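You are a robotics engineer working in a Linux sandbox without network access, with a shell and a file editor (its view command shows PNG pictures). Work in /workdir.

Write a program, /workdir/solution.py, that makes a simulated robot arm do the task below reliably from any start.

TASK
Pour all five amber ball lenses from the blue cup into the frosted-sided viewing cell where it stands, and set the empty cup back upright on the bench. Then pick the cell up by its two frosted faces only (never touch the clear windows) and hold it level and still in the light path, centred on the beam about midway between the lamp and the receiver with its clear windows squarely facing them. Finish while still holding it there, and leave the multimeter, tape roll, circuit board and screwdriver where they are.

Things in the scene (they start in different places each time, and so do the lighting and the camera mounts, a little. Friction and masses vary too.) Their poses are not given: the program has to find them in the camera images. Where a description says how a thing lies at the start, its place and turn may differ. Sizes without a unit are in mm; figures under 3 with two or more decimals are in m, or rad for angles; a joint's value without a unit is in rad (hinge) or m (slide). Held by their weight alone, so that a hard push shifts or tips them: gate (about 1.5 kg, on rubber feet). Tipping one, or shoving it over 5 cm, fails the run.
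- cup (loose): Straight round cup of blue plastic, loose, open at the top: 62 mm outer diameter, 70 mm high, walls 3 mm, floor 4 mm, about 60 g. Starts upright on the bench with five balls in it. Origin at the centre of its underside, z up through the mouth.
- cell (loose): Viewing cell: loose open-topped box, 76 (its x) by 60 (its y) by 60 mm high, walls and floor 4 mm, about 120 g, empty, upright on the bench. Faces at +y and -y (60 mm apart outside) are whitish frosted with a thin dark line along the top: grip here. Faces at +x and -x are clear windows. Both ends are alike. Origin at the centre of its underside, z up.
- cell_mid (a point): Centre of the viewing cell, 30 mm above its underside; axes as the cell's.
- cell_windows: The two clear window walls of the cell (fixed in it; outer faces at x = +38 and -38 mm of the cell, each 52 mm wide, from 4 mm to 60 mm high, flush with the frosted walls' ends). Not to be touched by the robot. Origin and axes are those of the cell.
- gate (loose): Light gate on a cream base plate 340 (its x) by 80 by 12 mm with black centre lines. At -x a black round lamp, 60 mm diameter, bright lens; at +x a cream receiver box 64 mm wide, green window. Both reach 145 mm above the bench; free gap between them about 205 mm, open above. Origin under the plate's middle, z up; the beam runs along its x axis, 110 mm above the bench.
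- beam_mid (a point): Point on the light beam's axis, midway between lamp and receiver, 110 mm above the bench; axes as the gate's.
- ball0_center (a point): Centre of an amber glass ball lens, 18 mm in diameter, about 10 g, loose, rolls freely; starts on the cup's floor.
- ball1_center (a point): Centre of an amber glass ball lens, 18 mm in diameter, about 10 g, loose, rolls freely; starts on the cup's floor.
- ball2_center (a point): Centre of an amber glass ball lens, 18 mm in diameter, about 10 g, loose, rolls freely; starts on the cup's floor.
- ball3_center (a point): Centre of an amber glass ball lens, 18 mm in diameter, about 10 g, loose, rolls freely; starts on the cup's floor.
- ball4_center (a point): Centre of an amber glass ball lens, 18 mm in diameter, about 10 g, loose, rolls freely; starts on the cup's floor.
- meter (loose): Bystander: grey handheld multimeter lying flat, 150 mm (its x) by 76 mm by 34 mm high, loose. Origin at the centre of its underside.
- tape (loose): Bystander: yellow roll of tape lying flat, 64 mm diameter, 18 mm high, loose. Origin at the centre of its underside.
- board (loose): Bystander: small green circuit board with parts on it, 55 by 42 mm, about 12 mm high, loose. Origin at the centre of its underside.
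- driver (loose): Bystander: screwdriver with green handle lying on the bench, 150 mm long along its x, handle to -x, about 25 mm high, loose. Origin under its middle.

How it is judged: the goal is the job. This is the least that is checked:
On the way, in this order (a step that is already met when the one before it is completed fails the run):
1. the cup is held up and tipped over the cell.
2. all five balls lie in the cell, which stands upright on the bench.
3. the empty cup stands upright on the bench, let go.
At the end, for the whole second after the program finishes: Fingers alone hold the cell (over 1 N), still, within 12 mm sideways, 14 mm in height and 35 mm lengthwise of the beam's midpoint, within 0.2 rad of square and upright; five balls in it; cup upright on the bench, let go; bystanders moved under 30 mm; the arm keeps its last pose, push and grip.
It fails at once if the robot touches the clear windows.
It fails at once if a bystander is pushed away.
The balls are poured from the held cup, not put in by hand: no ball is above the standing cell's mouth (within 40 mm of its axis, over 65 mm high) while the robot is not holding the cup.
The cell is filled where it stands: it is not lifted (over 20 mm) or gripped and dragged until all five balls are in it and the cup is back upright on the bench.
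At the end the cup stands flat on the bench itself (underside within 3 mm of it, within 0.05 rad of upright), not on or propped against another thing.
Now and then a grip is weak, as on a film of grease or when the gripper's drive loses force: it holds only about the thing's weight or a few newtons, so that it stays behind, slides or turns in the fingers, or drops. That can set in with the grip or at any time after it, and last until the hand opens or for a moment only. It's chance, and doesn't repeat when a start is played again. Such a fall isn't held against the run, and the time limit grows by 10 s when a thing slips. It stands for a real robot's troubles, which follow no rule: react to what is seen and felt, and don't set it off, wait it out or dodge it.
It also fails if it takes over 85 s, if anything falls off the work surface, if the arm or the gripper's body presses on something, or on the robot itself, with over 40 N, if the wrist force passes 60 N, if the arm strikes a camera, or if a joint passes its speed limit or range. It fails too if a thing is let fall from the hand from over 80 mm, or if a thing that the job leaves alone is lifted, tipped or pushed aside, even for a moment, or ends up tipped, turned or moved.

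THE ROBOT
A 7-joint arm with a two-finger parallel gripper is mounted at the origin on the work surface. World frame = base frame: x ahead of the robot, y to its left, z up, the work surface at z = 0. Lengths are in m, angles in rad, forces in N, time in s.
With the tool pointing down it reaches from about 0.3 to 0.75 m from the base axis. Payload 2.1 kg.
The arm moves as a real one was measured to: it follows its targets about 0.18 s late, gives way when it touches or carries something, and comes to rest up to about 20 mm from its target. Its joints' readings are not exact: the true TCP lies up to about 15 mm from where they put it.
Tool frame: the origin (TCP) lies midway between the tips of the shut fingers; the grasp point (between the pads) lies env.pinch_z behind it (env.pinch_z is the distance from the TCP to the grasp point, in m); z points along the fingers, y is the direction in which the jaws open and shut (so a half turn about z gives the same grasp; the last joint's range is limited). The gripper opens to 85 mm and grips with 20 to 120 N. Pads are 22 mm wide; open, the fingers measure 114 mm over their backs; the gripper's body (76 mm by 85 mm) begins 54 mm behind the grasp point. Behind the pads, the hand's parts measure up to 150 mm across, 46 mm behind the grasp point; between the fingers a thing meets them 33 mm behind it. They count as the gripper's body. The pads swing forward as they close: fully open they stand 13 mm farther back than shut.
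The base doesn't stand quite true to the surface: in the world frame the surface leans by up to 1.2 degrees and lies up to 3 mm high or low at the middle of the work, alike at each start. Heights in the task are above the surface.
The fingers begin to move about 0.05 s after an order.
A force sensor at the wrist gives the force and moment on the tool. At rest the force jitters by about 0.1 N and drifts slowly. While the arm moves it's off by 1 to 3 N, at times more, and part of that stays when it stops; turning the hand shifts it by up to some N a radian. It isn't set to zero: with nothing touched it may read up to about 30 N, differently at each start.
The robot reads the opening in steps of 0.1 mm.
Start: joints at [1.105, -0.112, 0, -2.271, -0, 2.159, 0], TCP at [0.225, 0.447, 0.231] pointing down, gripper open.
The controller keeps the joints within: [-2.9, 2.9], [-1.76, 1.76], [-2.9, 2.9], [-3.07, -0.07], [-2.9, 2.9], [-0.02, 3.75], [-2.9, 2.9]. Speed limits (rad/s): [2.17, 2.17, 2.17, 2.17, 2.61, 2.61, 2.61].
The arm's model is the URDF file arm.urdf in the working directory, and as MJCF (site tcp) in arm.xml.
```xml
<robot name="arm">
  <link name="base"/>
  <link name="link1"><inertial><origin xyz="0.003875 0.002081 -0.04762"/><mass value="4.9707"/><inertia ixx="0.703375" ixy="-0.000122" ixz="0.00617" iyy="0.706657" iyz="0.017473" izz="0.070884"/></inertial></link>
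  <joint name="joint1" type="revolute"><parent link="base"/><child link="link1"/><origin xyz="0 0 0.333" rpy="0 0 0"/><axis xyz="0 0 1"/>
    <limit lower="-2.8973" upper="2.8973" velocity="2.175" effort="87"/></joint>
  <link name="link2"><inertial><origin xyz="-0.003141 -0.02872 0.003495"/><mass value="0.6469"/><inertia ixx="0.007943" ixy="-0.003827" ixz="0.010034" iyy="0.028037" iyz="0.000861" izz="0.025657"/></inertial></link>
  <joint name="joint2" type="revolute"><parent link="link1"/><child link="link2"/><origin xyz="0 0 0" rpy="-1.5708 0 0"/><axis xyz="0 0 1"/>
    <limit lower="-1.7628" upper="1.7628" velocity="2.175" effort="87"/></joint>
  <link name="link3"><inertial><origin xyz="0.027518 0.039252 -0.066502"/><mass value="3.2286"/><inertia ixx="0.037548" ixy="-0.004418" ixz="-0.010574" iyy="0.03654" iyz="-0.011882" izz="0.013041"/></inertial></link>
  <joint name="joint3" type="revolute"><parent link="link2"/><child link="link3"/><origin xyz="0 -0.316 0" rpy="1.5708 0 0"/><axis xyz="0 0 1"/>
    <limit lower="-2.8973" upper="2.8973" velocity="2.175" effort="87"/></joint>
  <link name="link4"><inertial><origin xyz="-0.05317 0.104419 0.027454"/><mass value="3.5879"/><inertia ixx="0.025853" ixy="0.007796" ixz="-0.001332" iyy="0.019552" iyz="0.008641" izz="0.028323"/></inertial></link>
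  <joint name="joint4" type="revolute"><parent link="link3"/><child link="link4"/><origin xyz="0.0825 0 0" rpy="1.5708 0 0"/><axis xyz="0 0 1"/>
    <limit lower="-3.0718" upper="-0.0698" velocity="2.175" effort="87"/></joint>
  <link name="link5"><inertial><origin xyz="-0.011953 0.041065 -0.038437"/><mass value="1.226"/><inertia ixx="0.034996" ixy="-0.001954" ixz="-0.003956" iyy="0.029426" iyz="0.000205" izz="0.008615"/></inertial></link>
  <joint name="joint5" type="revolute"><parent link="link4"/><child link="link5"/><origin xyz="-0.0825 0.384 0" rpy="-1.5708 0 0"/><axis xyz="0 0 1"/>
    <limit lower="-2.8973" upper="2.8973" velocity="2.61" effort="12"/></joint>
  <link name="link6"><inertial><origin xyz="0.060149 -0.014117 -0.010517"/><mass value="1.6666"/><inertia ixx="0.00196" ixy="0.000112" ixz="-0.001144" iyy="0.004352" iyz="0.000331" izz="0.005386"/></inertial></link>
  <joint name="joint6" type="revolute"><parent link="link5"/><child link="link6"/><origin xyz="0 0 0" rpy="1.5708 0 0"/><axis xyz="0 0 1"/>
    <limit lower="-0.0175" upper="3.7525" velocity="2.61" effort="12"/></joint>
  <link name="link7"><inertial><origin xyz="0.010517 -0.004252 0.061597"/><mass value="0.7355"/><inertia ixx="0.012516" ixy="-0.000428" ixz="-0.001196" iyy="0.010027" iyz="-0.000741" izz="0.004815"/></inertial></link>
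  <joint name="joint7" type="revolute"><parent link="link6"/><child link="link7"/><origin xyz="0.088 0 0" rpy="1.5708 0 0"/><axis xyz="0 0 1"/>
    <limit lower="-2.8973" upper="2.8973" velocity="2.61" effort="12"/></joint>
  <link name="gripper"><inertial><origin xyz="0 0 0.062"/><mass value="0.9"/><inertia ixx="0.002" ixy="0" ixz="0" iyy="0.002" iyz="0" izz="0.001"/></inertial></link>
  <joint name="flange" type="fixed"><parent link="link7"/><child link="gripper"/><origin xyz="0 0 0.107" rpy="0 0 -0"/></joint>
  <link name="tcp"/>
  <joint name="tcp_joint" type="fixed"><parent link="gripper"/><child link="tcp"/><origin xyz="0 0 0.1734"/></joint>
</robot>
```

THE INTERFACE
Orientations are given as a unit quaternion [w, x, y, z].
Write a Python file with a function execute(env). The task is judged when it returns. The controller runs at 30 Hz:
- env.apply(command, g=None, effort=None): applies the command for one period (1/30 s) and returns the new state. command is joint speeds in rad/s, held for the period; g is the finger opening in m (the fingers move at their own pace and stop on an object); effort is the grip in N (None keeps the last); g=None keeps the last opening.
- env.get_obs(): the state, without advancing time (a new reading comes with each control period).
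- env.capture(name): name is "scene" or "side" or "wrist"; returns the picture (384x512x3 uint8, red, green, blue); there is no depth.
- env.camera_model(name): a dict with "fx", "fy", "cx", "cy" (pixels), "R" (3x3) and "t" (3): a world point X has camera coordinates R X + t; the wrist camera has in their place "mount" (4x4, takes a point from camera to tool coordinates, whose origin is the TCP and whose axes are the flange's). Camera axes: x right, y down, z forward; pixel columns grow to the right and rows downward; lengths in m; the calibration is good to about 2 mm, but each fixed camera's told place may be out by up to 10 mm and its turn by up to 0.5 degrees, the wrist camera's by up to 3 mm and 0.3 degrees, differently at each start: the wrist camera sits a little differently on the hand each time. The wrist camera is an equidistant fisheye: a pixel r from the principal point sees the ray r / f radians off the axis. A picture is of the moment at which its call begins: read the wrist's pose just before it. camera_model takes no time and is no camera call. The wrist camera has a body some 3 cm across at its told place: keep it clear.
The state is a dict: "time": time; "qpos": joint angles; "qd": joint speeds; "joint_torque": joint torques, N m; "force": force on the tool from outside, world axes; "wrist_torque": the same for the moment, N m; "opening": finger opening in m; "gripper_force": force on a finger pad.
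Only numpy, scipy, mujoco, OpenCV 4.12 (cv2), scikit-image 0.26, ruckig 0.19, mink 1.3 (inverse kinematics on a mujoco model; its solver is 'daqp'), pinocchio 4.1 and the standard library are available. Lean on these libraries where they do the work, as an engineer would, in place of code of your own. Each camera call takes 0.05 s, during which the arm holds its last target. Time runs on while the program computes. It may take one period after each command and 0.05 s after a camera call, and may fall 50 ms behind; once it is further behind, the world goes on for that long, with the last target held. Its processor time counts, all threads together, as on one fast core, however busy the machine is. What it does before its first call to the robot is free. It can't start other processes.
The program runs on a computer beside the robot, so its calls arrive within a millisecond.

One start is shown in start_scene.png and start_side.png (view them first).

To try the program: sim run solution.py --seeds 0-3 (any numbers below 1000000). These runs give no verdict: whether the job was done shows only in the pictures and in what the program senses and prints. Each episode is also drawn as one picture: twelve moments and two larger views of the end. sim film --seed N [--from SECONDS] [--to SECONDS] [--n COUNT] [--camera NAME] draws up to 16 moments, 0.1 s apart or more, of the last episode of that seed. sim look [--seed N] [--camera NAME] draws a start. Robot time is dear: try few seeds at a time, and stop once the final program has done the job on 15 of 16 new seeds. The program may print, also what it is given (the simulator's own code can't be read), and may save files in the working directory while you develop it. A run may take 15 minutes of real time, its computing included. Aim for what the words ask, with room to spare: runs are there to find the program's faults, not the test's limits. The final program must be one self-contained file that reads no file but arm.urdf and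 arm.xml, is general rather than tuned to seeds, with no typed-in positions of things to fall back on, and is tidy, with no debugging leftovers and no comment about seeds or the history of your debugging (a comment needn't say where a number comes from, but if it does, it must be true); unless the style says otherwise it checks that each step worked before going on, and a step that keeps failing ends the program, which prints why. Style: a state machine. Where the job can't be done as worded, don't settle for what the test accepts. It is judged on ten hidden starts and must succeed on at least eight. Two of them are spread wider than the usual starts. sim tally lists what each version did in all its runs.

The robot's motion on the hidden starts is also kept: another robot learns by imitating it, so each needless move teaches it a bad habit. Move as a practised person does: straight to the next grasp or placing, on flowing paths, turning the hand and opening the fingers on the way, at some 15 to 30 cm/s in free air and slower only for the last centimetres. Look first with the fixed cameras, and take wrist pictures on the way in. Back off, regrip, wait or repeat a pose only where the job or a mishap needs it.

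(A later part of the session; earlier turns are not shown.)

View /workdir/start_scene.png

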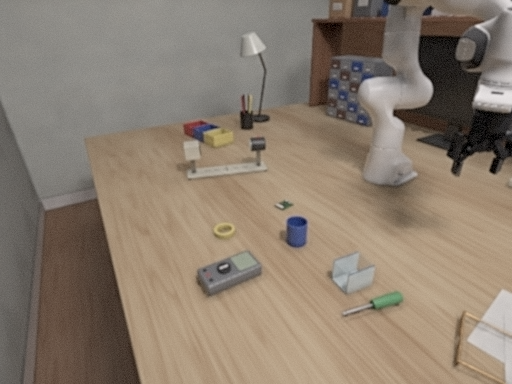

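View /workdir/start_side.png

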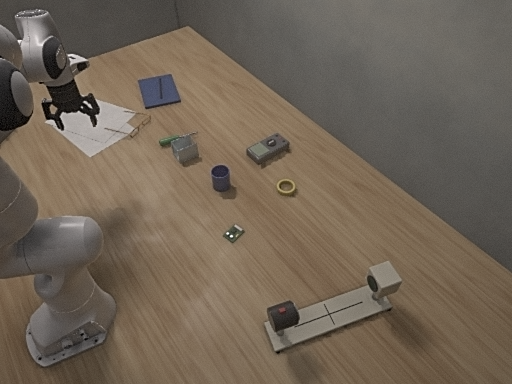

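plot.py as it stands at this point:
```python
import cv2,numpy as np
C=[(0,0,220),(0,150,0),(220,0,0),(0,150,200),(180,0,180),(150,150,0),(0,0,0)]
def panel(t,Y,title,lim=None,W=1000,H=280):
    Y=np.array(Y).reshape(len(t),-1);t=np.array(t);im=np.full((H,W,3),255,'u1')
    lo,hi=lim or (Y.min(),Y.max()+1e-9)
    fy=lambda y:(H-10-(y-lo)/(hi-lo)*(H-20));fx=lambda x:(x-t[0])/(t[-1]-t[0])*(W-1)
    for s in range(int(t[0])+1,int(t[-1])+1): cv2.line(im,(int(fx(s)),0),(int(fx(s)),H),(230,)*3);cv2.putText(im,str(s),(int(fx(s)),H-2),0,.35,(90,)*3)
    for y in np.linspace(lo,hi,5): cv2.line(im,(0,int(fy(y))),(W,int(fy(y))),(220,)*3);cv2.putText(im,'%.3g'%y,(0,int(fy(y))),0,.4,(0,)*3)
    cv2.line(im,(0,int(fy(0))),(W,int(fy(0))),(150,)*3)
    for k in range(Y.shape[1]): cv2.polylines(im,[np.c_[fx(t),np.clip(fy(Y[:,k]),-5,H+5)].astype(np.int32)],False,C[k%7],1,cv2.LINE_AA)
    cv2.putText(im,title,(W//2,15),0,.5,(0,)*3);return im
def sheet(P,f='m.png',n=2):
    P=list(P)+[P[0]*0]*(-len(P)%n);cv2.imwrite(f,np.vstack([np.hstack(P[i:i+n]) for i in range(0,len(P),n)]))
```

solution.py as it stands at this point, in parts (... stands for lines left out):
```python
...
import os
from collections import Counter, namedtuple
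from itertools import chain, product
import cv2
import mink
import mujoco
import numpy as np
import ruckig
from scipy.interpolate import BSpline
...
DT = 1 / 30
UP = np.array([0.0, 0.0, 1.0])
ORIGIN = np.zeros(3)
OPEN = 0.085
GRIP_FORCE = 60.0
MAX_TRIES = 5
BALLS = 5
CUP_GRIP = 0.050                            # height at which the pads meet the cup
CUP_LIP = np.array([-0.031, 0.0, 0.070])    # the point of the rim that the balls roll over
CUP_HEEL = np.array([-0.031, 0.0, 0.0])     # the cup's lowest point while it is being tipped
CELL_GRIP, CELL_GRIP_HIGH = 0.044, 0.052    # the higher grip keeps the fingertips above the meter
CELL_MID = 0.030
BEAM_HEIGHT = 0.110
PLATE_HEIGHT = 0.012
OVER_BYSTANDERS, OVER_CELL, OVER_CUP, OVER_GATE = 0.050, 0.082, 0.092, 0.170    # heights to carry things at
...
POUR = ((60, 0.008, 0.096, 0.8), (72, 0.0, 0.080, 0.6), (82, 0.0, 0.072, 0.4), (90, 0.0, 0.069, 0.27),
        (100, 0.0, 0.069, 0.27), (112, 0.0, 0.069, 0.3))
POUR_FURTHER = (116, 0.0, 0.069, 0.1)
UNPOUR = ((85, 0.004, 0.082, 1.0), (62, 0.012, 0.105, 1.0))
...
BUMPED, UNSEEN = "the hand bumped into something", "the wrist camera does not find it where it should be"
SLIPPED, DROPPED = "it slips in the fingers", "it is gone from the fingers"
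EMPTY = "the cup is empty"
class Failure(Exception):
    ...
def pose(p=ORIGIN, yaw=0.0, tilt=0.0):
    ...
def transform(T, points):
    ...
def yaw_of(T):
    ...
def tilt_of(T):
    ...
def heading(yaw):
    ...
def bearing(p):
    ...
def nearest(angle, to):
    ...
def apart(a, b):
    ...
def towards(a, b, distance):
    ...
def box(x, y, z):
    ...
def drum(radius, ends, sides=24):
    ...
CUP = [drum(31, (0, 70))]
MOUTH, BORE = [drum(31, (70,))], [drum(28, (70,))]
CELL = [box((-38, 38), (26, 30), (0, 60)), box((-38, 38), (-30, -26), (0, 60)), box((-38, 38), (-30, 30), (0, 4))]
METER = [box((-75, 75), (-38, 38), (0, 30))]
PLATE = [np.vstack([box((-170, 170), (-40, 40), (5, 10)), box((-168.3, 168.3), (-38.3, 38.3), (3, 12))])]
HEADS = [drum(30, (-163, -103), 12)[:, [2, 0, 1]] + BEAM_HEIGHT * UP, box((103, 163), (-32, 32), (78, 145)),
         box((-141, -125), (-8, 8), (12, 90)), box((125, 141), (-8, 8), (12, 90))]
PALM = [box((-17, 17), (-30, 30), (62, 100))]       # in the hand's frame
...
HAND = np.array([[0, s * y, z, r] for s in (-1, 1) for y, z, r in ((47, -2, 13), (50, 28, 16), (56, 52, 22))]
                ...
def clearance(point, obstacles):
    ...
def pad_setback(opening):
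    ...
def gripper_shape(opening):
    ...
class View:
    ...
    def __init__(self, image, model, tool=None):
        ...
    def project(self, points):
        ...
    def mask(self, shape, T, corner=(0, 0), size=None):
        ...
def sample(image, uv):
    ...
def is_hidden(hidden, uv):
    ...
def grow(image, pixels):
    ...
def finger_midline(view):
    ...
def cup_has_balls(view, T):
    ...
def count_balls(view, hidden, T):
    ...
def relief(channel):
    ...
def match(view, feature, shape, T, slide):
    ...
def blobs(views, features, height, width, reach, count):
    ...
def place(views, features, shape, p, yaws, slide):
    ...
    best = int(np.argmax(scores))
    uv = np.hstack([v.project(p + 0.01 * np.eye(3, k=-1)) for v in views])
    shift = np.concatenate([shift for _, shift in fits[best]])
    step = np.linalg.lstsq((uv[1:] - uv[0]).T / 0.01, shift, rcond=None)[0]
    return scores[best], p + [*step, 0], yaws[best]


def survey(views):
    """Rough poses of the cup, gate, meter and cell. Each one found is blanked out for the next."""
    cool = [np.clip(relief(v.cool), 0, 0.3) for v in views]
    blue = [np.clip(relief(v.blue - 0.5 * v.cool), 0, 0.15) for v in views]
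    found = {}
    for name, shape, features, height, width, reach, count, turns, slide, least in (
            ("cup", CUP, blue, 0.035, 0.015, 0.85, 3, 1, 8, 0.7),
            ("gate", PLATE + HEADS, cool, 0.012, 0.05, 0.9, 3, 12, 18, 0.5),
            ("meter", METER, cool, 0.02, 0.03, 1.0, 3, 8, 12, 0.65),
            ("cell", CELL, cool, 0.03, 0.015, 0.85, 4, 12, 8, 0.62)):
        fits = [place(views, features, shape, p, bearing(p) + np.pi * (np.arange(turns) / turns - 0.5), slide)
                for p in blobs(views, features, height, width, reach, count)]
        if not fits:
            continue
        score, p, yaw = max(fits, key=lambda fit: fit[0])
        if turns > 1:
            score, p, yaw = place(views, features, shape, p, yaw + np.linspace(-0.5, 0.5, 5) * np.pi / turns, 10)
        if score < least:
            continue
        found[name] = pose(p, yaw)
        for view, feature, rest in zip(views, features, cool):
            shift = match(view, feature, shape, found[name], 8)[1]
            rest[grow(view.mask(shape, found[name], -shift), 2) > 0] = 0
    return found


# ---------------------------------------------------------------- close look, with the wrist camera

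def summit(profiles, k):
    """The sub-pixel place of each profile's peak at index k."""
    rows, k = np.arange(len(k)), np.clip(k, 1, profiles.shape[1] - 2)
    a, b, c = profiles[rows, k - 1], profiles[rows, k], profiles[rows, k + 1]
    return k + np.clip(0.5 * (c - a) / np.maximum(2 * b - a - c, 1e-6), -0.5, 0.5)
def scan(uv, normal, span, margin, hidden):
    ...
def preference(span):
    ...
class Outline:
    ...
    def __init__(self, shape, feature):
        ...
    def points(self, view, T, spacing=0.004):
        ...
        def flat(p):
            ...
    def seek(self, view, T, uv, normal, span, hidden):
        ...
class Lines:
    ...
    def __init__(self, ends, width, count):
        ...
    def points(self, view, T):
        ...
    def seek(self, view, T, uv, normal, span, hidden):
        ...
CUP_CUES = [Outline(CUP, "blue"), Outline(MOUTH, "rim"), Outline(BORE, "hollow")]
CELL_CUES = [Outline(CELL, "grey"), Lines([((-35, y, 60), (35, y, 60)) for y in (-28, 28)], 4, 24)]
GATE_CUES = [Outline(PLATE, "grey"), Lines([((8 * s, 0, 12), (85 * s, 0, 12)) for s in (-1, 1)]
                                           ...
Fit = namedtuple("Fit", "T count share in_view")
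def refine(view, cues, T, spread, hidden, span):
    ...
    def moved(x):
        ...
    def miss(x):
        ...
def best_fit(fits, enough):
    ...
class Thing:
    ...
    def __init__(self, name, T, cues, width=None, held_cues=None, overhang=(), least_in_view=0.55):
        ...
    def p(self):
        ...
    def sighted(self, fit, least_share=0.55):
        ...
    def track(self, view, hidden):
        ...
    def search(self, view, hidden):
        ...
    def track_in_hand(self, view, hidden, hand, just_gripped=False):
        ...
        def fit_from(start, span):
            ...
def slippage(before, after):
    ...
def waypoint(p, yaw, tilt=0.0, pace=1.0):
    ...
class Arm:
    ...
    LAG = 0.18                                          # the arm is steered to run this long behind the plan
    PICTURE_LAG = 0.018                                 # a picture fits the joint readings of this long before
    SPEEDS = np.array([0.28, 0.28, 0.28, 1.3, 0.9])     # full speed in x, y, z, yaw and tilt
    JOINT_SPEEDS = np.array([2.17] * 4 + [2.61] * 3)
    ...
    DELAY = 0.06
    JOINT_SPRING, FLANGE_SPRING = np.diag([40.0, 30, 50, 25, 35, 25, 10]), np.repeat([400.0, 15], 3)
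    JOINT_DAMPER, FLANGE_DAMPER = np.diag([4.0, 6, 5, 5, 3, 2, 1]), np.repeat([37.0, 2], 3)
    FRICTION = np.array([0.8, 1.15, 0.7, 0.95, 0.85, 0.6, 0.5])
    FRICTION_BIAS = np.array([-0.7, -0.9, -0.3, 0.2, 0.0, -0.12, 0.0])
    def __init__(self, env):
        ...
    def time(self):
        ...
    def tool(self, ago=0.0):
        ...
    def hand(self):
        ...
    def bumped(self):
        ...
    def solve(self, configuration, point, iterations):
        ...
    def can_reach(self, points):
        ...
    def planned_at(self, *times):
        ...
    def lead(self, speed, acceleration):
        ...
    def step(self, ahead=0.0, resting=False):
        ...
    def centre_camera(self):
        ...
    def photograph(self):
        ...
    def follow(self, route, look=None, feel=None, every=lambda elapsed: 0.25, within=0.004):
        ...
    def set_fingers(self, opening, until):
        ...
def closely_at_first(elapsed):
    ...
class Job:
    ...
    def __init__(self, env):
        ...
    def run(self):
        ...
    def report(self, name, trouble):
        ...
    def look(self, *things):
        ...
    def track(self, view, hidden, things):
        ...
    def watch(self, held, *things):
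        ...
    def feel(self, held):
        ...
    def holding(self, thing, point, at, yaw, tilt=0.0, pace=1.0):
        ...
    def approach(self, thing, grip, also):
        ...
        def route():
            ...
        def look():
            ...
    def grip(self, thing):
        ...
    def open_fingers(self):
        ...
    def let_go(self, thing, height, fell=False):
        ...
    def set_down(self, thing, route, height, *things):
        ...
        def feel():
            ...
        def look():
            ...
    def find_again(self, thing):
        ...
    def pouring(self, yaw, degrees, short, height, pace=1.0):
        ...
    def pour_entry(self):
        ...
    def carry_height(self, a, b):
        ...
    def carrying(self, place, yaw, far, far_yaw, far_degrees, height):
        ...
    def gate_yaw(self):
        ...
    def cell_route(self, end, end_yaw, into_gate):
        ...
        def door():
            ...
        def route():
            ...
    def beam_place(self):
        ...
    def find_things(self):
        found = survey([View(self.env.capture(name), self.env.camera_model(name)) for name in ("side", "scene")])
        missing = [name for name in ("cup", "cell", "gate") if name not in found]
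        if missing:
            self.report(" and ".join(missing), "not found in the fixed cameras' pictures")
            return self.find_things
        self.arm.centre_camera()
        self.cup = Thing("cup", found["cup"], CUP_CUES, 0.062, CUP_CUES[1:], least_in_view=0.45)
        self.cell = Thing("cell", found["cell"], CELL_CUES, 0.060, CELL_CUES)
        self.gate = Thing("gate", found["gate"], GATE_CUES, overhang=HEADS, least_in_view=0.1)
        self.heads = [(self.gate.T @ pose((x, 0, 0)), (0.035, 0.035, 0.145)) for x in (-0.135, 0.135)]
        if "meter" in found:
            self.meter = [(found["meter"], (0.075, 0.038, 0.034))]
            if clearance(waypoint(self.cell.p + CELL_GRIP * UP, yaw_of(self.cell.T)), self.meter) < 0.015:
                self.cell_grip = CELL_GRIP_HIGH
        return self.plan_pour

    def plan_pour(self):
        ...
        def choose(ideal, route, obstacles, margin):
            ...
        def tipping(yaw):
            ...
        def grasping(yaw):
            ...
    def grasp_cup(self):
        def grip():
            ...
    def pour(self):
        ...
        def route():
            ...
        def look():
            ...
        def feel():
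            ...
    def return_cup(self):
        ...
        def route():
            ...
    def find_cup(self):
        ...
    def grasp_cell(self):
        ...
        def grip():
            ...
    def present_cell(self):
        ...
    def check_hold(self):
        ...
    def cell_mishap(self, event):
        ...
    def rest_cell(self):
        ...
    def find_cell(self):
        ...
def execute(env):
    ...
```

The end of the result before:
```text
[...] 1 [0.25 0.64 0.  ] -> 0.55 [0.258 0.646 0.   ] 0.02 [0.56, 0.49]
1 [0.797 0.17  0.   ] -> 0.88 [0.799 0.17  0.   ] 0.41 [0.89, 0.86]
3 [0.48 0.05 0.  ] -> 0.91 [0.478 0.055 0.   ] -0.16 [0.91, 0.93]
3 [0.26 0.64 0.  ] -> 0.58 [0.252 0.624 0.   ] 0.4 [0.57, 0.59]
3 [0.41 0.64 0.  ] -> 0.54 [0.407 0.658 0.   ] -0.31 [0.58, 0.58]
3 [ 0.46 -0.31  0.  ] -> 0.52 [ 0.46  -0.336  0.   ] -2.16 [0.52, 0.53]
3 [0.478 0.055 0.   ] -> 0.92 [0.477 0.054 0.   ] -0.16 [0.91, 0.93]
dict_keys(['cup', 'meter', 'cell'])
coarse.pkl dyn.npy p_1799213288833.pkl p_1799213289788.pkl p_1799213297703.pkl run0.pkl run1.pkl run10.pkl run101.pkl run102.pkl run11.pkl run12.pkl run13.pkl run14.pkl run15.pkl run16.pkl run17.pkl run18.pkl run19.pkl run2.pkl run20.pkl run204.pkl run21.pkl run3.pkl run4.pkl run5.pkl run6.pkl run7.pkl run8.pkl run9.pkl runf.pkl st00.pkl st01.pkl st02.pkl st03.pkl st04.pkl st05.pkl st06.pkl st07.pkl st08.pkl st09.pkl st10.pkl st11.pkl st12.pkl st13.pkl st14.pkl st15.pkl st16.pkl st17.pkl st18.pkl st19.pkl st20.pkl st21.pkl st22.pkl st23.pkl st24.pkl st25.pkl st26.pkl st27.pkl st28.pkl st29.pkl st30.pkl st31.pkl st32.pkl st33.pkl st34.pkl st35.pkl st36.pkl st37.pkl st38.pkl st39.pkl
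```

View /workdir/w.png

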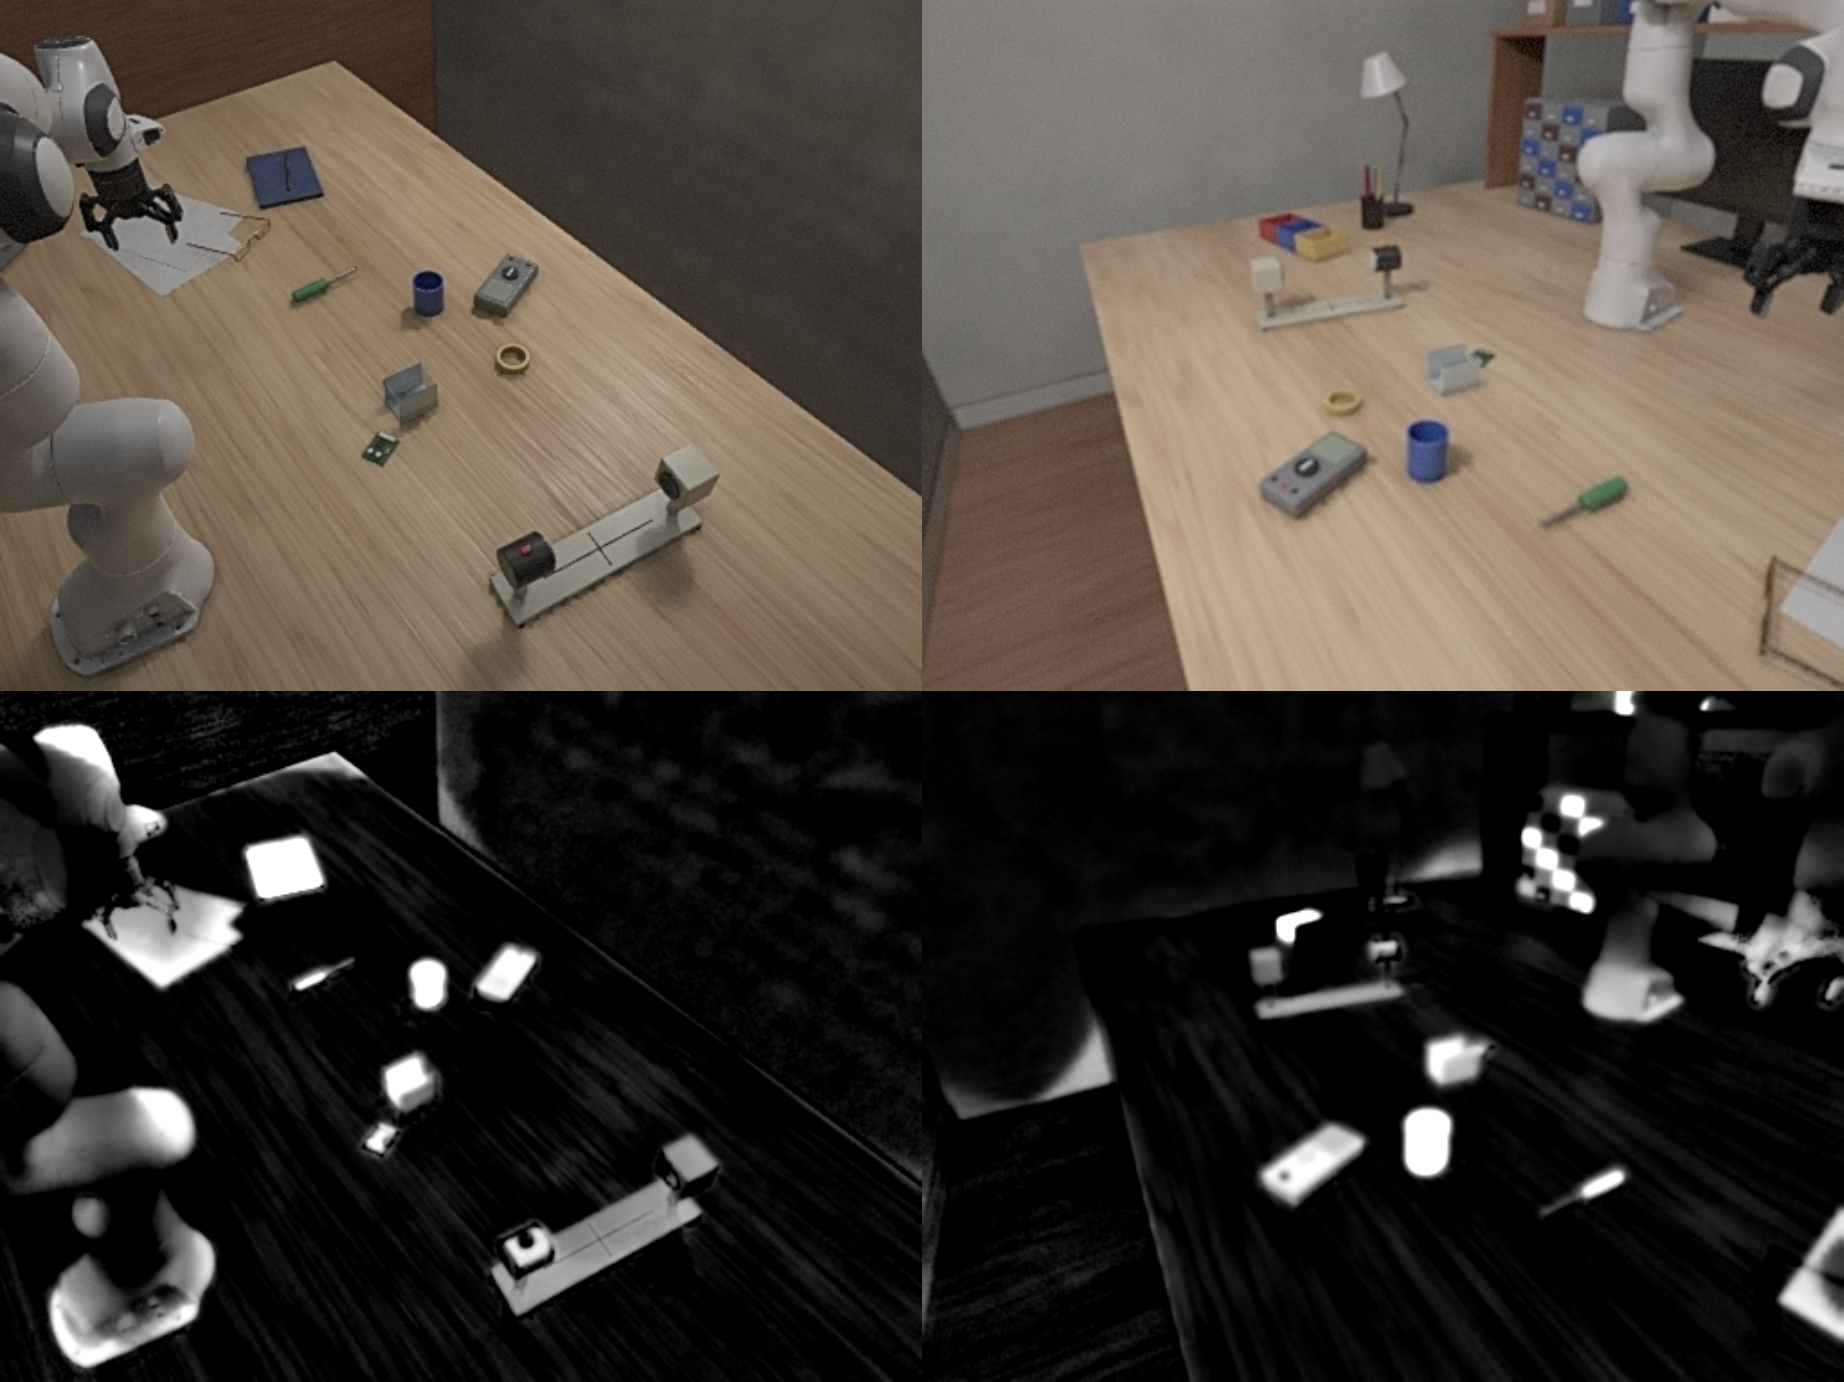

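```bash
cd /workdir && cat > sv.py <<'P'
import pickle,numpy as np,glob,time,solution as S
def load(f):
    R=pickle.load(open(f,'rb'))
    if 'pics' in R:
        P={x['n']:(x['im'],x['m']) for x in R['pics'][::-1] if x['n']!='wrist'}
    else: P=R
    return [S.View(*P[n][:2]) for n in('side','scene')]
b0,p0=S.blobs,S.place
rec=[]
def bl(v,f,h,w,r,c): rec.append([]);return b0(v,f,h,w,r,12)
def pl(v,f,sh,p,y,sl): r=p0(v,f,sh,p,y,sl);rec[-1].append((r[0],r[1],len(y)));return r
S.blobs,S.place=bl,pl
res={n:[] for n in('cup','gate','meter','cell')}
for f in sorted(glob.glob('data/st*.pkl'))+['data/run%d.pkl'%n for n in(101,102,204)]:
    rec.clear();F=S.survey(load(f))
    for n,r in zip(res,rec):
        c=[x for x in r if x[2]!=5];k=int(np.argmax([x[0] for x in c]))
        res[n].append((k,r[-1][0] if n!='cup' else c[k][0],c[k][0],max([x[0] for x in c if S.apart(x[1],c[k][1])>.08] or [0]),len(c),*c[k][1][:2],n in F))
np.set_printoptions(precision=2,suppress=True,linewidth=170)
for n,r in res.items():
    r=np.array(r,float);print(n,'ranks',np.bincount(r[:,0].astype(int)),'final min',r[:,1].min().round(2),'false max',r[:,3].max().round(2),'min margin',(r[:,2]-r[:,3]).min().round(2),'ncand',r[:,4].max(),'xy',r[:,5:7].min(0),r[:,5:7].max(0),r[:,7].mean())
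P
python - <<'P'
import pickle;R=pickle.load(open('/workdir/data/st00.pkl','rb'));print(type(R),{k:type(v) for k,v in R.items()})
P
python sv.py
```

```text
<class 'dict'> {'obs': <class 'dict'>, 'pinch': <class 'float'>, 'scene': <class 'numpy.ndarray'>, 'scene_m': <class 'dict'>, 'side': <class 'numpy.ndarray'>, 'side_m': <class 'dict'>, 'wrist': <class 'numpy.ndarray'>, 'wrist_m': <class 'dict'>}
Traceback (most recent call last):
  File "/workdir/sv.py", line 15, in <module>
    rec.clear();F=S.survey(load(f))
                           ~~~~^^^
  File "/workdir/sv.py", line 7, in load
    return [S.View(*P[n][:2]) for n in('side','scene')]
            ~~~~~~^^^^^^^^^^^
  File "/workdir/solution.py", line 156, in __init__
    red, green, blue = cv2.split(cv2.log(self.rgb + 4))
    ^^^^^^^^^^^^^^^^
ValueError: not enough values to unpack (expected 3, got 1)
```

```bash
cd /workdir && sed -i "s/    else: P=R/    else: P={n:(R[n],R[n+'_m']) for n in('side','scene')}/" sv.py && python sv.py; python - <<'P'
import pickle,glob,numpy as np,cv2,solution as S
m=cv2.minMaxLoc;sc=[]
def mm(a): r=m(a);sc.append(r[1]);return r
cv2.minMaxLoc=mm
o=[S.finger_midline(S.View(R['wrist'],R['wrist_m'],np.eye(4))) for R in (pickle.load(open(f,'rb')) for f in glob.glob('data/st*.pkl'))]
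print(min(o),max(o),min(sc))
P
```

```text
cup ranks [43] final min 0.9 false max 0.7 min margin 0.24 ncand 7.0 xy [ 0.42 -0.09] [0.69 0.4 ] 1.0
gate ranks [ 4 21 17  1] final min 0.7 false max 0.56 min margin 0.16 ncand 12.0 xy [ 0.44 -0.43] [ 0.66 -0.16] 1.0
meter ranks [35  8] final min 0.76 false max 0.77 min margin 0.06 ncand 12.0 xy [0.72 0.11] [0.82 0.25] 1.0
cell ranks [42  1] final min 0.82 false max 0.69 min margin 0.18 ncand 12.0 xy [ 0.41 -0.07] [0.7  0.42] 1.0
0.0 0.0045000000000000005 0.8049283027648926
```

```bash
cd /workdir && cp solution.py keep.py && python - <<'P'
s=open('solution.py').read()
a='''            ("meter", METER, cool, 0.02, 0.03, 1.0, 3, 8, 12, 0.65),
            ("cell", CELL, cool, 0.03, 0.015, 0.85, 4, 12, 8, 0.62)):'''
b='''            ("cell", CELL, cool, 0.03, 0.015, 0.85, 6, 12, 8, 0.62),
            ("meter", METER, cool, 0.02, 0.03, 1.0, 4, 8, 12, 0.65)):'''
assert a in s
open('solution.py','w').write(s.replace(a,b))
P
sed "s/'gate','meter','cell'/'gate','cell','meter'/" sv.py > sv2.py; python sv2.py; cp keep.py solution.py
```

```text
cup ranks [43] final min 0.9 false max 0.7 min margin 0.24 ncand 7.0 xy [ 0.42 -0.09] [0.69 0.4 ] 1.0
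gate ranks [ 4 21 17  1] final min 0.7 false max 0.56 min margin 0.16 ncand 12.0 xy [ 0.44 -0.43] [ 0.66 -0.16] 1.0
cell ranks [20 22  1] final min 0.74 false max 0.76 min margin 0.09 ncand 12.0 xy [ 0.41 -0.07] [0.7  0.42] 1.0
meter ranks [43] final min 0.79 false max 0.68 min margin 0.16 ncand 12.0 xy [0.72 0.11] [0.82 0.25] 1.0
```

```bash
cd /workdir && python - <<'P'
s=open('solution.py').read()
i=s.index('def survey(views):');j=s.index('# ---------------------------------------------------------------- close look')
s=s[:i]+'''def locate(views, features, shape, height, width, reach, count, turns, slide):
    """The score and pose of a shape's best fit to any of the strongest blobs, tried at so many turns."""
    fits = [place(views, features, shape, p, bearing(p) + np.pi * (np.arange(turns) / turns - 0.5), slide)
            for p in blobs(views, features, height, width, reach, count)]
    score, p, yaw = max(fits, key=lambda fit: fit[0], default=(0.0, ORIGIN, 0.0))
    if fits and turns > 1:
        score, p, yaw = place(views, features, shape, p, yaw + np.linspace(-0.5, 0.5, 5) * np.pi / turns, 10)
    return score, pose(p, yaw)


def survey(views):
    """Rough poses of the cup, gate, meter and cell. Each one found is blanked out for the next."""
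    cool = [np.clip(relief(v.cool), 0, 0.3) for v in views]
    blue = [np.clip(relief(v.blue - 0.5 * v.cool), 0, 0.15) for v in views]
    searches = {"cup": (blue, CUP, 0.035, 0.015, 0.85, 4, 1, 8),
                "gate": (cool, PLATE + HEADS, 0.012, 0.05, 0.9, 7, 12, 18),
                "meter": (cool, METER, 0.02, 0.03, 1.0, 4, 8, 12),
                "cell": (cool, CELL, 0.03, 0.015, 0.85, 5, 12, 8)}
    least_score = {"cup": 0.72, "gate": 0.58, "meter": 0.65, "cell": 0.65}
    alike = ("cell", "meter")       # of these two, the one that fits better is taken first
    found = {}
    for names in (("cup",), ("gate",), alike, alike):
        fits = {name: locate(views, *searches[name]) for name in names if name not in found}
        name = max(fits, key=lambda name: fits[name][0])
        (score, T), (features, shape, *_) = fits[name], searches[name]
        if score < least_score[name]:
            continue
        found[name] = T
        for view, feature, rest in zip(views, features, cool):
            shift = match(view, feature, shape, T, 8)[1]
            rest[grow(view.mask(shape, T, -shift), 2) > 0] = 0
    return found


'''+s[j:]
a='''        found = survey([View(self.env.capture(name), self.env.camera_model(name)) for name in ("side", "scene")])
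'''
open('solution.py','w').write(s)
P
python -m pyflakes solution.py; awk 'length>120{print FNR": "$0}' solution.py
cat > sv3.py <<'P'
import pickle,numpy as np,glob,time,solution as S,keep as K
exec(open('sv.py').read().split('b0,p0')[0])
worst={};ts=[]
for f in sorted(glob.glob('data/st*.pkl'))+['data/run%d.pkl'%n for n in list(range(4,22))+[101,102,204]]:
    V=load(f);t=time.process_time();F=S.survey(V);ts.append(time.process_time()-t);G=K.survey(V)
    if len(F)<4 or len(G)<4: print(f,list(F),list(G),F['gate'][:2,3])
    for n in G:
        if n in F: worst[n]=np.maximum(worst.get(n,0),[1000*S.apart(F[n][:3,3],G[n][:3,3]),abs(S.nearest(S.yaw_of(F[n])-S.yaw_of(G[n]),0))])
print(len(ts),worst,max(ts))
P
python sv3.py
```

```text
data/run204.pkl ['cup', 'gate', 'cell', 'meter'] ['cup', 'meter', 'cell'] [ 0.53884844 -0.35720309]
61 {'cup': array([0., 0.]), 'gate': array([0., 0.]), 'meter': array([9.23271241, 0.09817477]), 'cell': array([2.47828796, 0.06544985])} 0.39187981399999927
```

```bash
cd /workdir && rm keep.py; md5sum solution.py; sim run solution.py --seeds 204,300-304 | grep -v 'find_things\|plan_pour\|printed'
```

```text
ccee86a2fd1c28f65d3de96dbc719dd2  solution.py
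seed 204: ran (21.02 s, 0.36 s of it while the program computed)
  peaks (forces smoothed over 0.04 s; joint_speed as a share of its limit): {'wrist_N': 5.6, 'joint_speed': 0.65}
      0.0 s  grasp_cup
      4.3 s  pour
      8.9 s  return_cup
     12.8 s  grasp_cell
     16.6 s  present_cell
     19.4 s  check_hold
    Done: the cell is held -1 mm along, +2 mm beside and +1 mm above the beam's midpoint, -0.01 rad from square.
seed 300: ran (23.69 s, 0.34 s of it while the program computed)
  peaks (forces smoothed over 0.04 s; joint_speed as a share of its limit): {'wrist_N': 5.33, 'joint_speed': 0.61}
      0.0 s  grasp_cup
      4.7 s  pour
      9.9 s  return_cup
     14.7 s  grasp_cell
     18.4 s  present_cell
     22.1 s  check_hold
    Done: the cell is held -1 mm along, +2 mm beside and +0 mm above the beam's midpoint, -0.01 rad from square.
seed 301: ran (23.71 s, 0.36 s of it while the program computed)
  peaks (forces smoothed over 0.04 s; joint_speed as a share of its limit): {'wrist_N': 5.92, 'joint_speed': 0.54}
      0.0 s  grasp_cup
      4.6 s  pour
      9.8 s  return_cup
     14.2 s  grasp_cell
     18.3 s  present_cell
     22.1 s  check_hold
    Done: the cell is held -1 mm along, +1 mm beside and -1 mm above the beam's midpoint, -0.01 rad from square.
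seed 302: ran (22.1 s, 0.35 s of it while the program computed)
  peaks (forces smoothed over 0.04 s; joint_speed as a share of its limit): {'wrist_N': 6.43, 'joint_speed': 0.7}
      0.0 s  grasp_cup
      3.9 s  pour
      8.8 s  return_cup
     13.6 s  grasp_cell
     17.4 s  present_cell
     20.5 s  check_hold
    Done: the cell is held -1 mm along, +2 mm beside and +1 mm above the beam's midpoint, -0.00 rad from square.
seed 303: ran (24.86 s, 0.34 s of it while the program computed)
  peaks (forces smoothed over 0.04 s; joint_speed as a share of its limit): {'wrist_N': 5.3, 'joint_speed': 0.62}
      0.0 s  grasp_cup
      4.5 s  pour
     10.2 s  return_cup
     15.0 s  grasp_cell
     19.0 s  present_cell
     23.2 s  check_hold
    Done: the cell is held -1 mm along, +1 mm beside and +2 mm above the beam's midpoint, -0.00 rad from square.
seed 304: ran (20.0 s, 0.37 s of it while the program computed)
  peaks (forces smoothed over 0.04 s; joint_speed as a share of its limit): {'wrist_N': 6.8, 'joint_speed': 0.68}
      0.0 s  grasp_cup
      3.7 s  pour
      8.1 s  return_cup
     11.7 s  grasp_cell
     15.3 s  present_cell
     18.4 s  check_hold
    Done: the cell is held -1 mm along, +3 mm beside and +2 mm above the beam's midpoint, -0.00 rad from square.
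seed 204 drawn, picture: /workdir/pics/film_95_204.png
seed 300 drawn, picture: /workdir/pics/film_95_300.png
seed 301 drawn, picture: /workdir/pics/film_95_301.png
seed 302 drawn, picture: /workdir/pics/film_95_302.png
seed 303 drawn, picture: /workdir/pics/film_95_303.png
seed 304 drawn, picture: /workdir/pics/film_95_304.png
6 run
```

```bash
cd /workdir && sim run solution.py --seeds 305-310 | grep -v 'find_things\|plan_pour\|printed'
```

```text
seed 305: ran (24.23 s, 0.32 s of it while the program computed)
  peaks (forces smoothed over 0.04 s; joint_speed as a share of its limit): {'wrist_N': 4.92, 'joint_speed': 0.58}
      0.0 s  grasp_cup
      4.2 s  pour
      9.4 s  return_cup
     14.8 s  grasp_cell
     18.6 s  present_cell
     22.6 s  check_hold
    Done: the cell is held -0 mm along, +1 mm beside and +0 mm above the beam's midpoint, -0.01 rad from square.
seed 306: ran (24.62 s, 0.32 s of it while the program computed)
  peaks (forces smoothed over 0.04 s; joint_speed as a share of its limit): {'wrist_N': 11.38, 'joint_speed': 0.63}
      0.0 s  grasp_cup
      4.7 s  pour
     10.2 s  return_cup
     14.9 s  grasp_cell
     19.3 s  present_cell
     23.0 s  check_hold
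    Done: the cell is held -1 mm along, +2 mm beside and +2 mm above the beam's midpoint, -0.00 rad from square.
seed 307: ran (23.33 s, 0.32 s of it while the program computed)
  peaks (forces smoothed over 0.04 s; joint_speed as a share of its limit): {'wrist_N': 4.6, 'joint_speed': 0.55}
      0.0 s  grasp_cup
      4.3 s  pour
      9.6 s  return_cup
     14.0 s  grasp_cell
     17.9 s  present_cell
     21.7 s  check_hold
    Done: the cell is held -1 mm along, +2 mm beside and +0 mm above the beam's midpoint, -0.00 rad from square.
seed 308: ran (20.77 s, 0.38 s of it while the program computed)
  peaks (forces smoothed over 0.04 s; joint_speed as a share of its limit): {'wrist_N': 5.21, 'joint_speed': 0.58}
      0.0 s  grasp_cup
      4.0 s  pour
      8.5 s  return_cup
     12.3 s  grasp_cell
     16.0 s  present_cell
     19.2 s  check_hold
    Done: the cell is held -1 mm along, +1 mm beside and +1 mm above the beam's midpoint, -0.00 rad from square.
seed 309: ran (20.95 s, 0.35 s of it while the program computed)
  peaks (forces smoothed over 0.04 s; joint_speed as a share of its limit): {'wrist_N': 5.22, 'joint_speed': 0.64}
      0.0 s  grasp_cup
      4.1 s  pour
      8.7 s  return_cup
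     12.7 s  grasp_cell
     16.8 s  present_cell
     19.3 s  check_hold
    Done: the cell is held -1 mm along, +1 mm beside and -0 mm above the beam's midpoint, -0.01 rad from square.
seed 310: ran (20.53 s, 0.42 s of it while the program computed)
  peaks (forces smoothed over 0.04 s; joint_speed as a share of its limit): {'wrist_N': 6.96, 'joint_speed': 0.7}
      0.0 s  grasp_cup
      3.9 s  pour
      8.8 s  return_cup
     12.5 s  grasp_cell
     16.3 s  present_cell
     18.9 s  check_hold
    Done: the cell is held -1 mm along, +1 mm beside and +1 mm above the beam's midpoint, -0.00 rad from square.
seed 305 drawn, picture: /workdir/pics/film_101_305.png
seed 306 drawn, picture: /workdir/pics/film_101_306.png
seed 307 drawn, picture: /workdir/pics/film_101_307.png
seed 308 drawn, picture: /workdir/pics/film_101_308.png
seed 309 drawn, picture: /workdir/pics/film_101_309.png
seed 310 drawn, picture: /workdir/pics/film_101_310.png
6 run
```

```bash
cd /workdir && sim run solution.py --seeds 311-315 | grep -v 'find_things\|plan_pour\|printed'; sim tally | tail -12; md5sum solution.py; python - <<'P'
import cv2,glob,numpy as np
from plot import sheet
o=[]
for s in range(300,316):
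    im=cv2.imread(sorted(glob.glob('pics/film_*_%d.png'%s))[-1])
    a=im[675:1045,180:430];b=cv2.resize(im[480:665,980:1170],(250,243));c=cv2.resize(im[30:215,80:270],(130,127));r=np.vstack([np.hstack([c,np.zeros((127,120,3),np.uint8)]),b])
    t=np.hstack([a,r]);cv2.putText(t,str(s),(390,70),0,1.1,(0,255,255),2);o.append(t)
sheet(o,'f.png',4)
P
```

View /workdir/f.png

```text
seed 311: ran (19.62 s, 0.33 s of it while the program computed)
  peaks (forces smoothed over 0.04 s; joint_speed as a share of its limit): {'wrist_N': 5.39, 'joint_speed': 0.66}
      0.0 s  grasp_cup
      3.7 s  pour
      7.8 s  return_cup
     11.7 s  grasp_cell
     15.3 s  present_cell
     18.0 s  check_hold
    Done: the cell is held -1 mm along, +2 mm beside and +2 mm above the beam's midpoint, -0.00 rad from square.
seed 312: ran (23.17 s, 0.3 s of it while the program computed)
  peaks (forces smoothed over 0.04 s; joint_speed as a share of its limit): {'wrist_N': 4.48, 'joint_speed': 0.53}
      0.0 s  grasp_cup
      4.4 s  pour
      9.5 s  return_cup
     13.9 s  grasp_cell
     17.6 s  present_cell
     21.6 s  check_hold
    Done: the cell is held -0 mm along, +1 mm beside and +1 mm above the beam's midpoint, -0.01 rad from square.
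seed 313: ran (22.08 s, 0.37 s of it while the program computed)
  peaks (forces smoothed over 0.04 s; joint_speed as a share of its limit): {'wrist_N': 6.02, 'joint_speed': 0.65}
      0.0 s  grasp_cup
      4.5 s  pour
      9.7 s  return_cup
     13.9 s  grasp_cell
     17.5 s  present_cell
     20.5 s  check_hold
    Done: the cell is held -0 mm along, +1 mm beside and -0 mm above the beam's midpoint, -0.00 rad from square.
seed 314: ran (20.79 s, 0.38 s of it while the program computed)
  peaks (forces smoothed over 0.04 s; joint_speed as a share of its limit): {'wrist_N': 6.98, 'joint_speed': 0.76}
      0.0 s  grasp_cup
      3.8 s  pour
      8.4 s  return_cup
     12.3 s  grasp_cell
     16.4 s  present_cell
     19.2 s  check_hold
    Done: the cell is held -2 mm along, +2 mm beside and +2 mm above the beam's midpoint, -0.00 rad from square.
seed 315: ran (20.62 s, 0.5 s of it while the program computed)
  peaks (forces smoothed over 0.04 s; joint_speed as a share of its limit): {'wrist_N': 4.21, 'joint_speed': 0.62}
      0.0 s  grasp_cup
      3.6 s  pour
      8.3 s  return_cup
     12.1 s  grasp_cell
     15.8 s  present_cell
     19.0 s  check_hold
    Done: the cell is held -1 mm along, +0 mm beside and +1 mm above the beam's midpoint, -0.00 rad from square.
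seed 311 drawn, picture: /workdir/pics/film_106_311.png
seed 312 drawn, picture: /workdir/pics/film_106_312.png
seed 313 drawn, picture: /workdir/pics/film_106_313.png
seed 314 drawn, picture: /workdir/pics/film_106_314.png
seed 315 drawn, picture: /workdir/pics/film_106_315.png
5 run
version 12, dev.py: 1 runs, on seeds 12; peak wrist force 8 N, highest fall 64 mm, largest shift of a thing to be left alone 0 mm
version 13, dev.py: 1 runs, on seeds 14; peak wrist force 6 N, highest fall 62 mm, largest shift of a thing to be left alone 0 mm
version 14, dev.py: 1 runs, on seeds 15; peak wrist force 8 N, highest fall 51 mm, largest shift of a thing to be left alone 0 mm
version 15, dev.py: 4 runs, on seeds 16-19; peak wrist force 16 N, highest fall 65 mm, largest shift of a thing to be left alone 0 mm
version 16, dev.py: 1 runs, on seeds 19; peak wrist force 6 N, highest fall 62 mm, largest shift of a thing to be left alone 0 mm
version 17, dev.py: 1 runs, on seeds 20; peak wrist force 6 N, highest fall 43 mm, largest shift of a thing to be left alone 0 mm
version 18, dev.py: 1 runs, on seeds 21; peak wrist force 8 N, highest fall 63 mm, largest shift of a thing to be left alone 0 mm
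version 19, solution.py: 4 runs, on seeds 100-103; peak wrist force 7 N, highest fall 73 mm, largest shift of a thing to be left alone 0 mm
version 20, dev.py: 2 runs, on seeds 101-102; peak wrist force 7 N, highest fall 54 mm, largest shift of a thing to be left alone 0 mm
version 21, solution.py: 10 runs, on seeds 200-209; peak wrist force 8 N, highest fall 66 mm, largest shift of a thing to be left alone 0 mm
version 22, dev.py: 1 runs, on seeds 204; peak wrist force 0 N, highest fall 0 mm, largest shift of a thing to be left alone 0 mm
version 23, solution.py as it stands: 17 runs, on seeds 204,300-315; peak wrist force 11 N, highest fall 76 mm, largest shift of a thing to be left alone 0 mm
ccee86a2fd1c28f65d3de96dbc719dd2  solution.py
```

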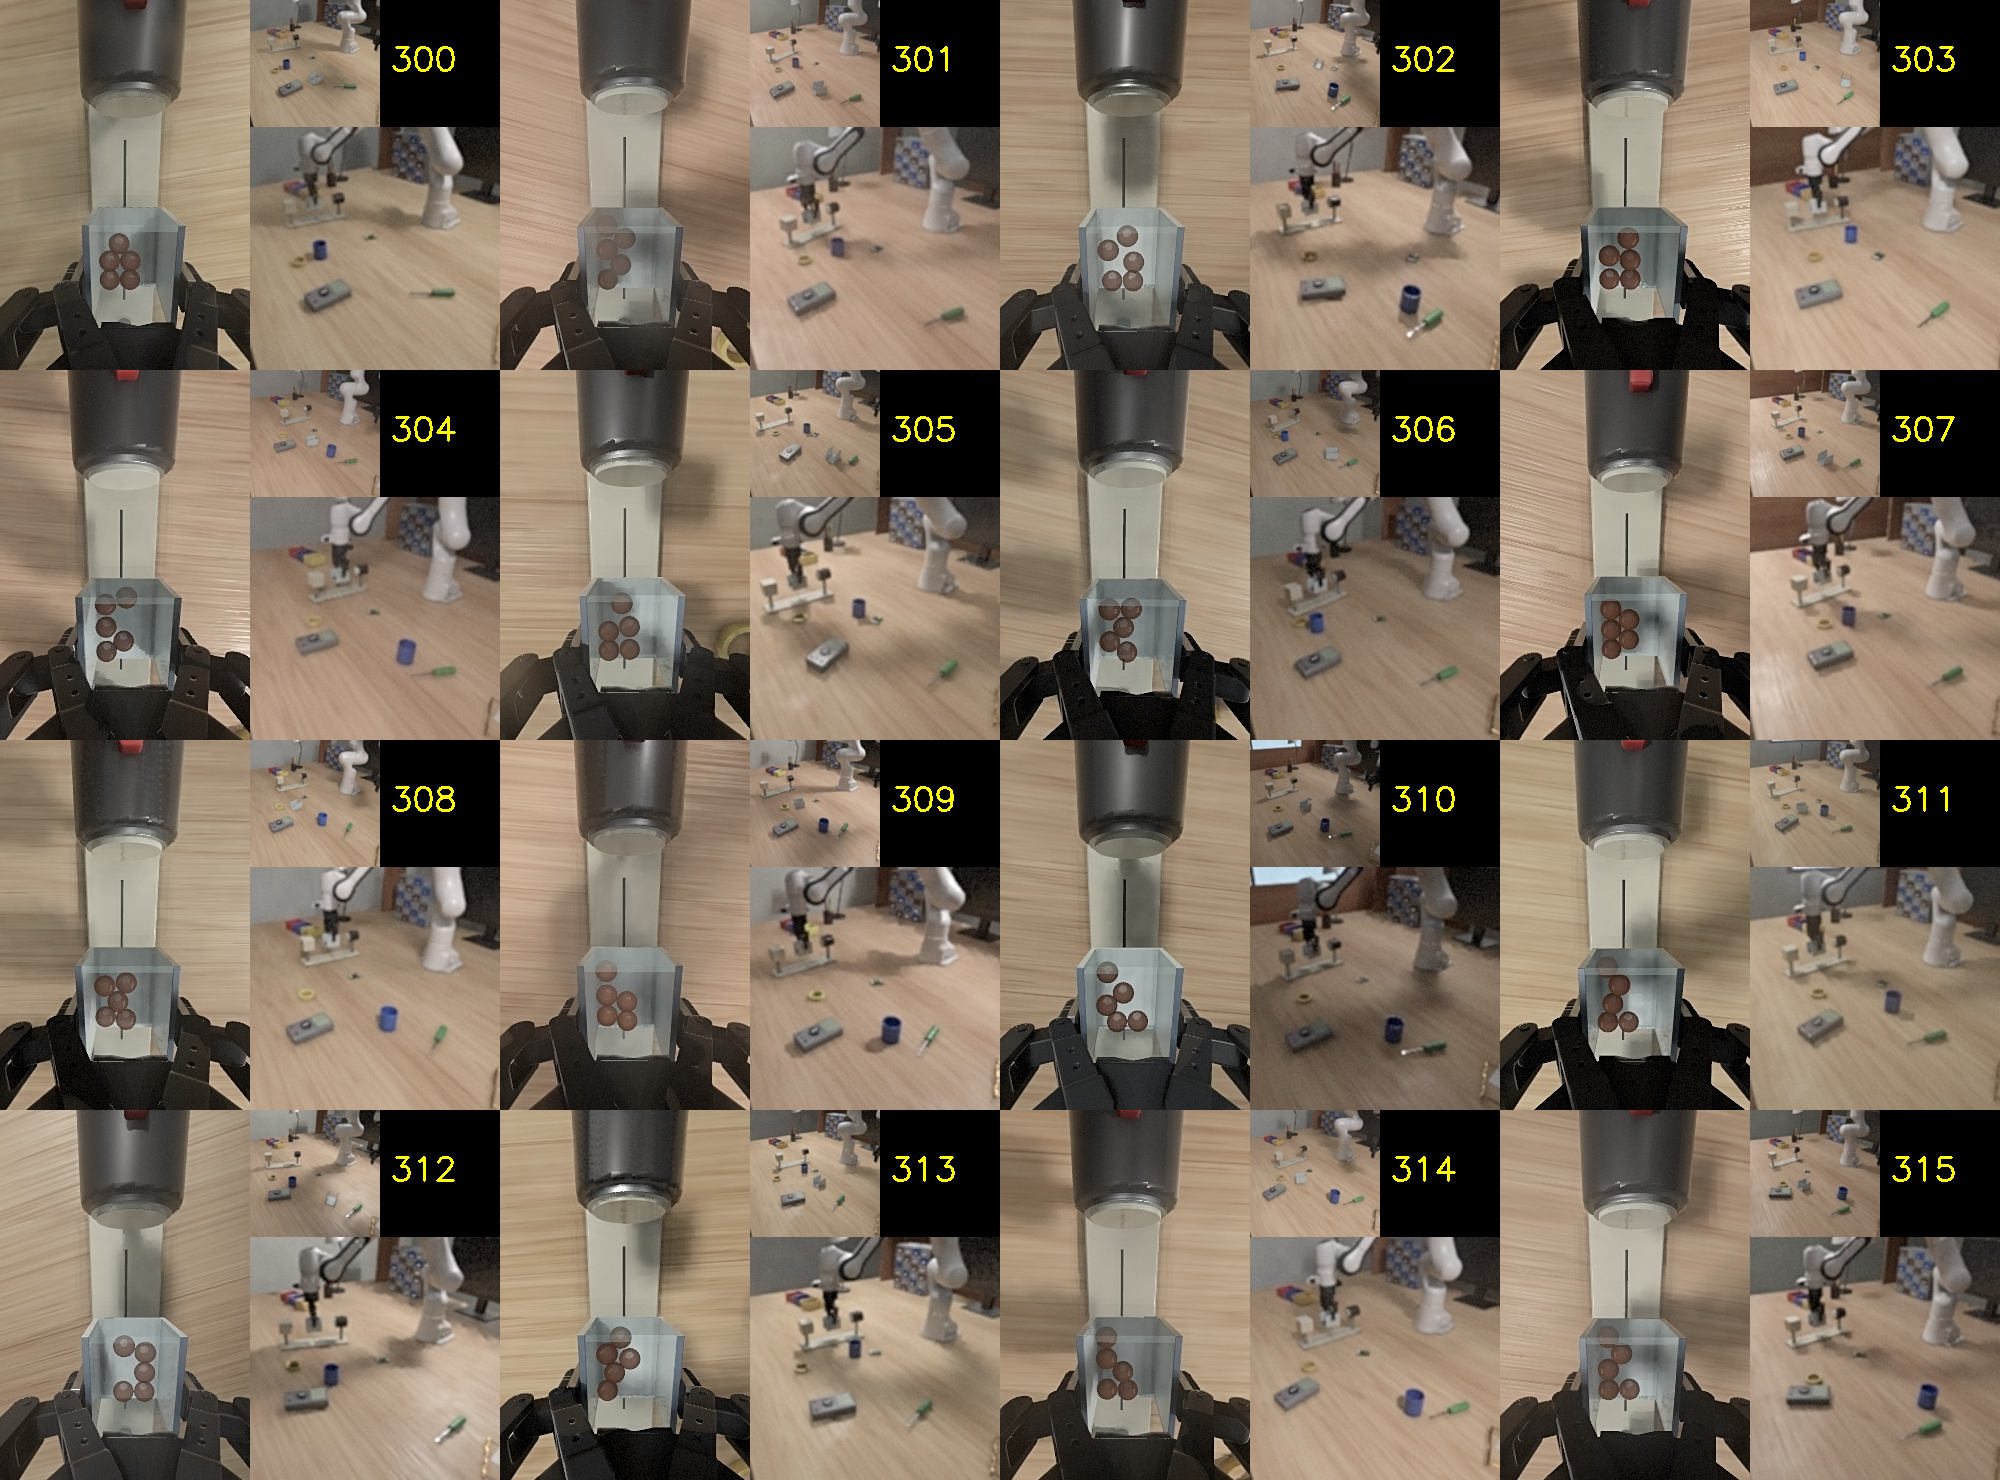

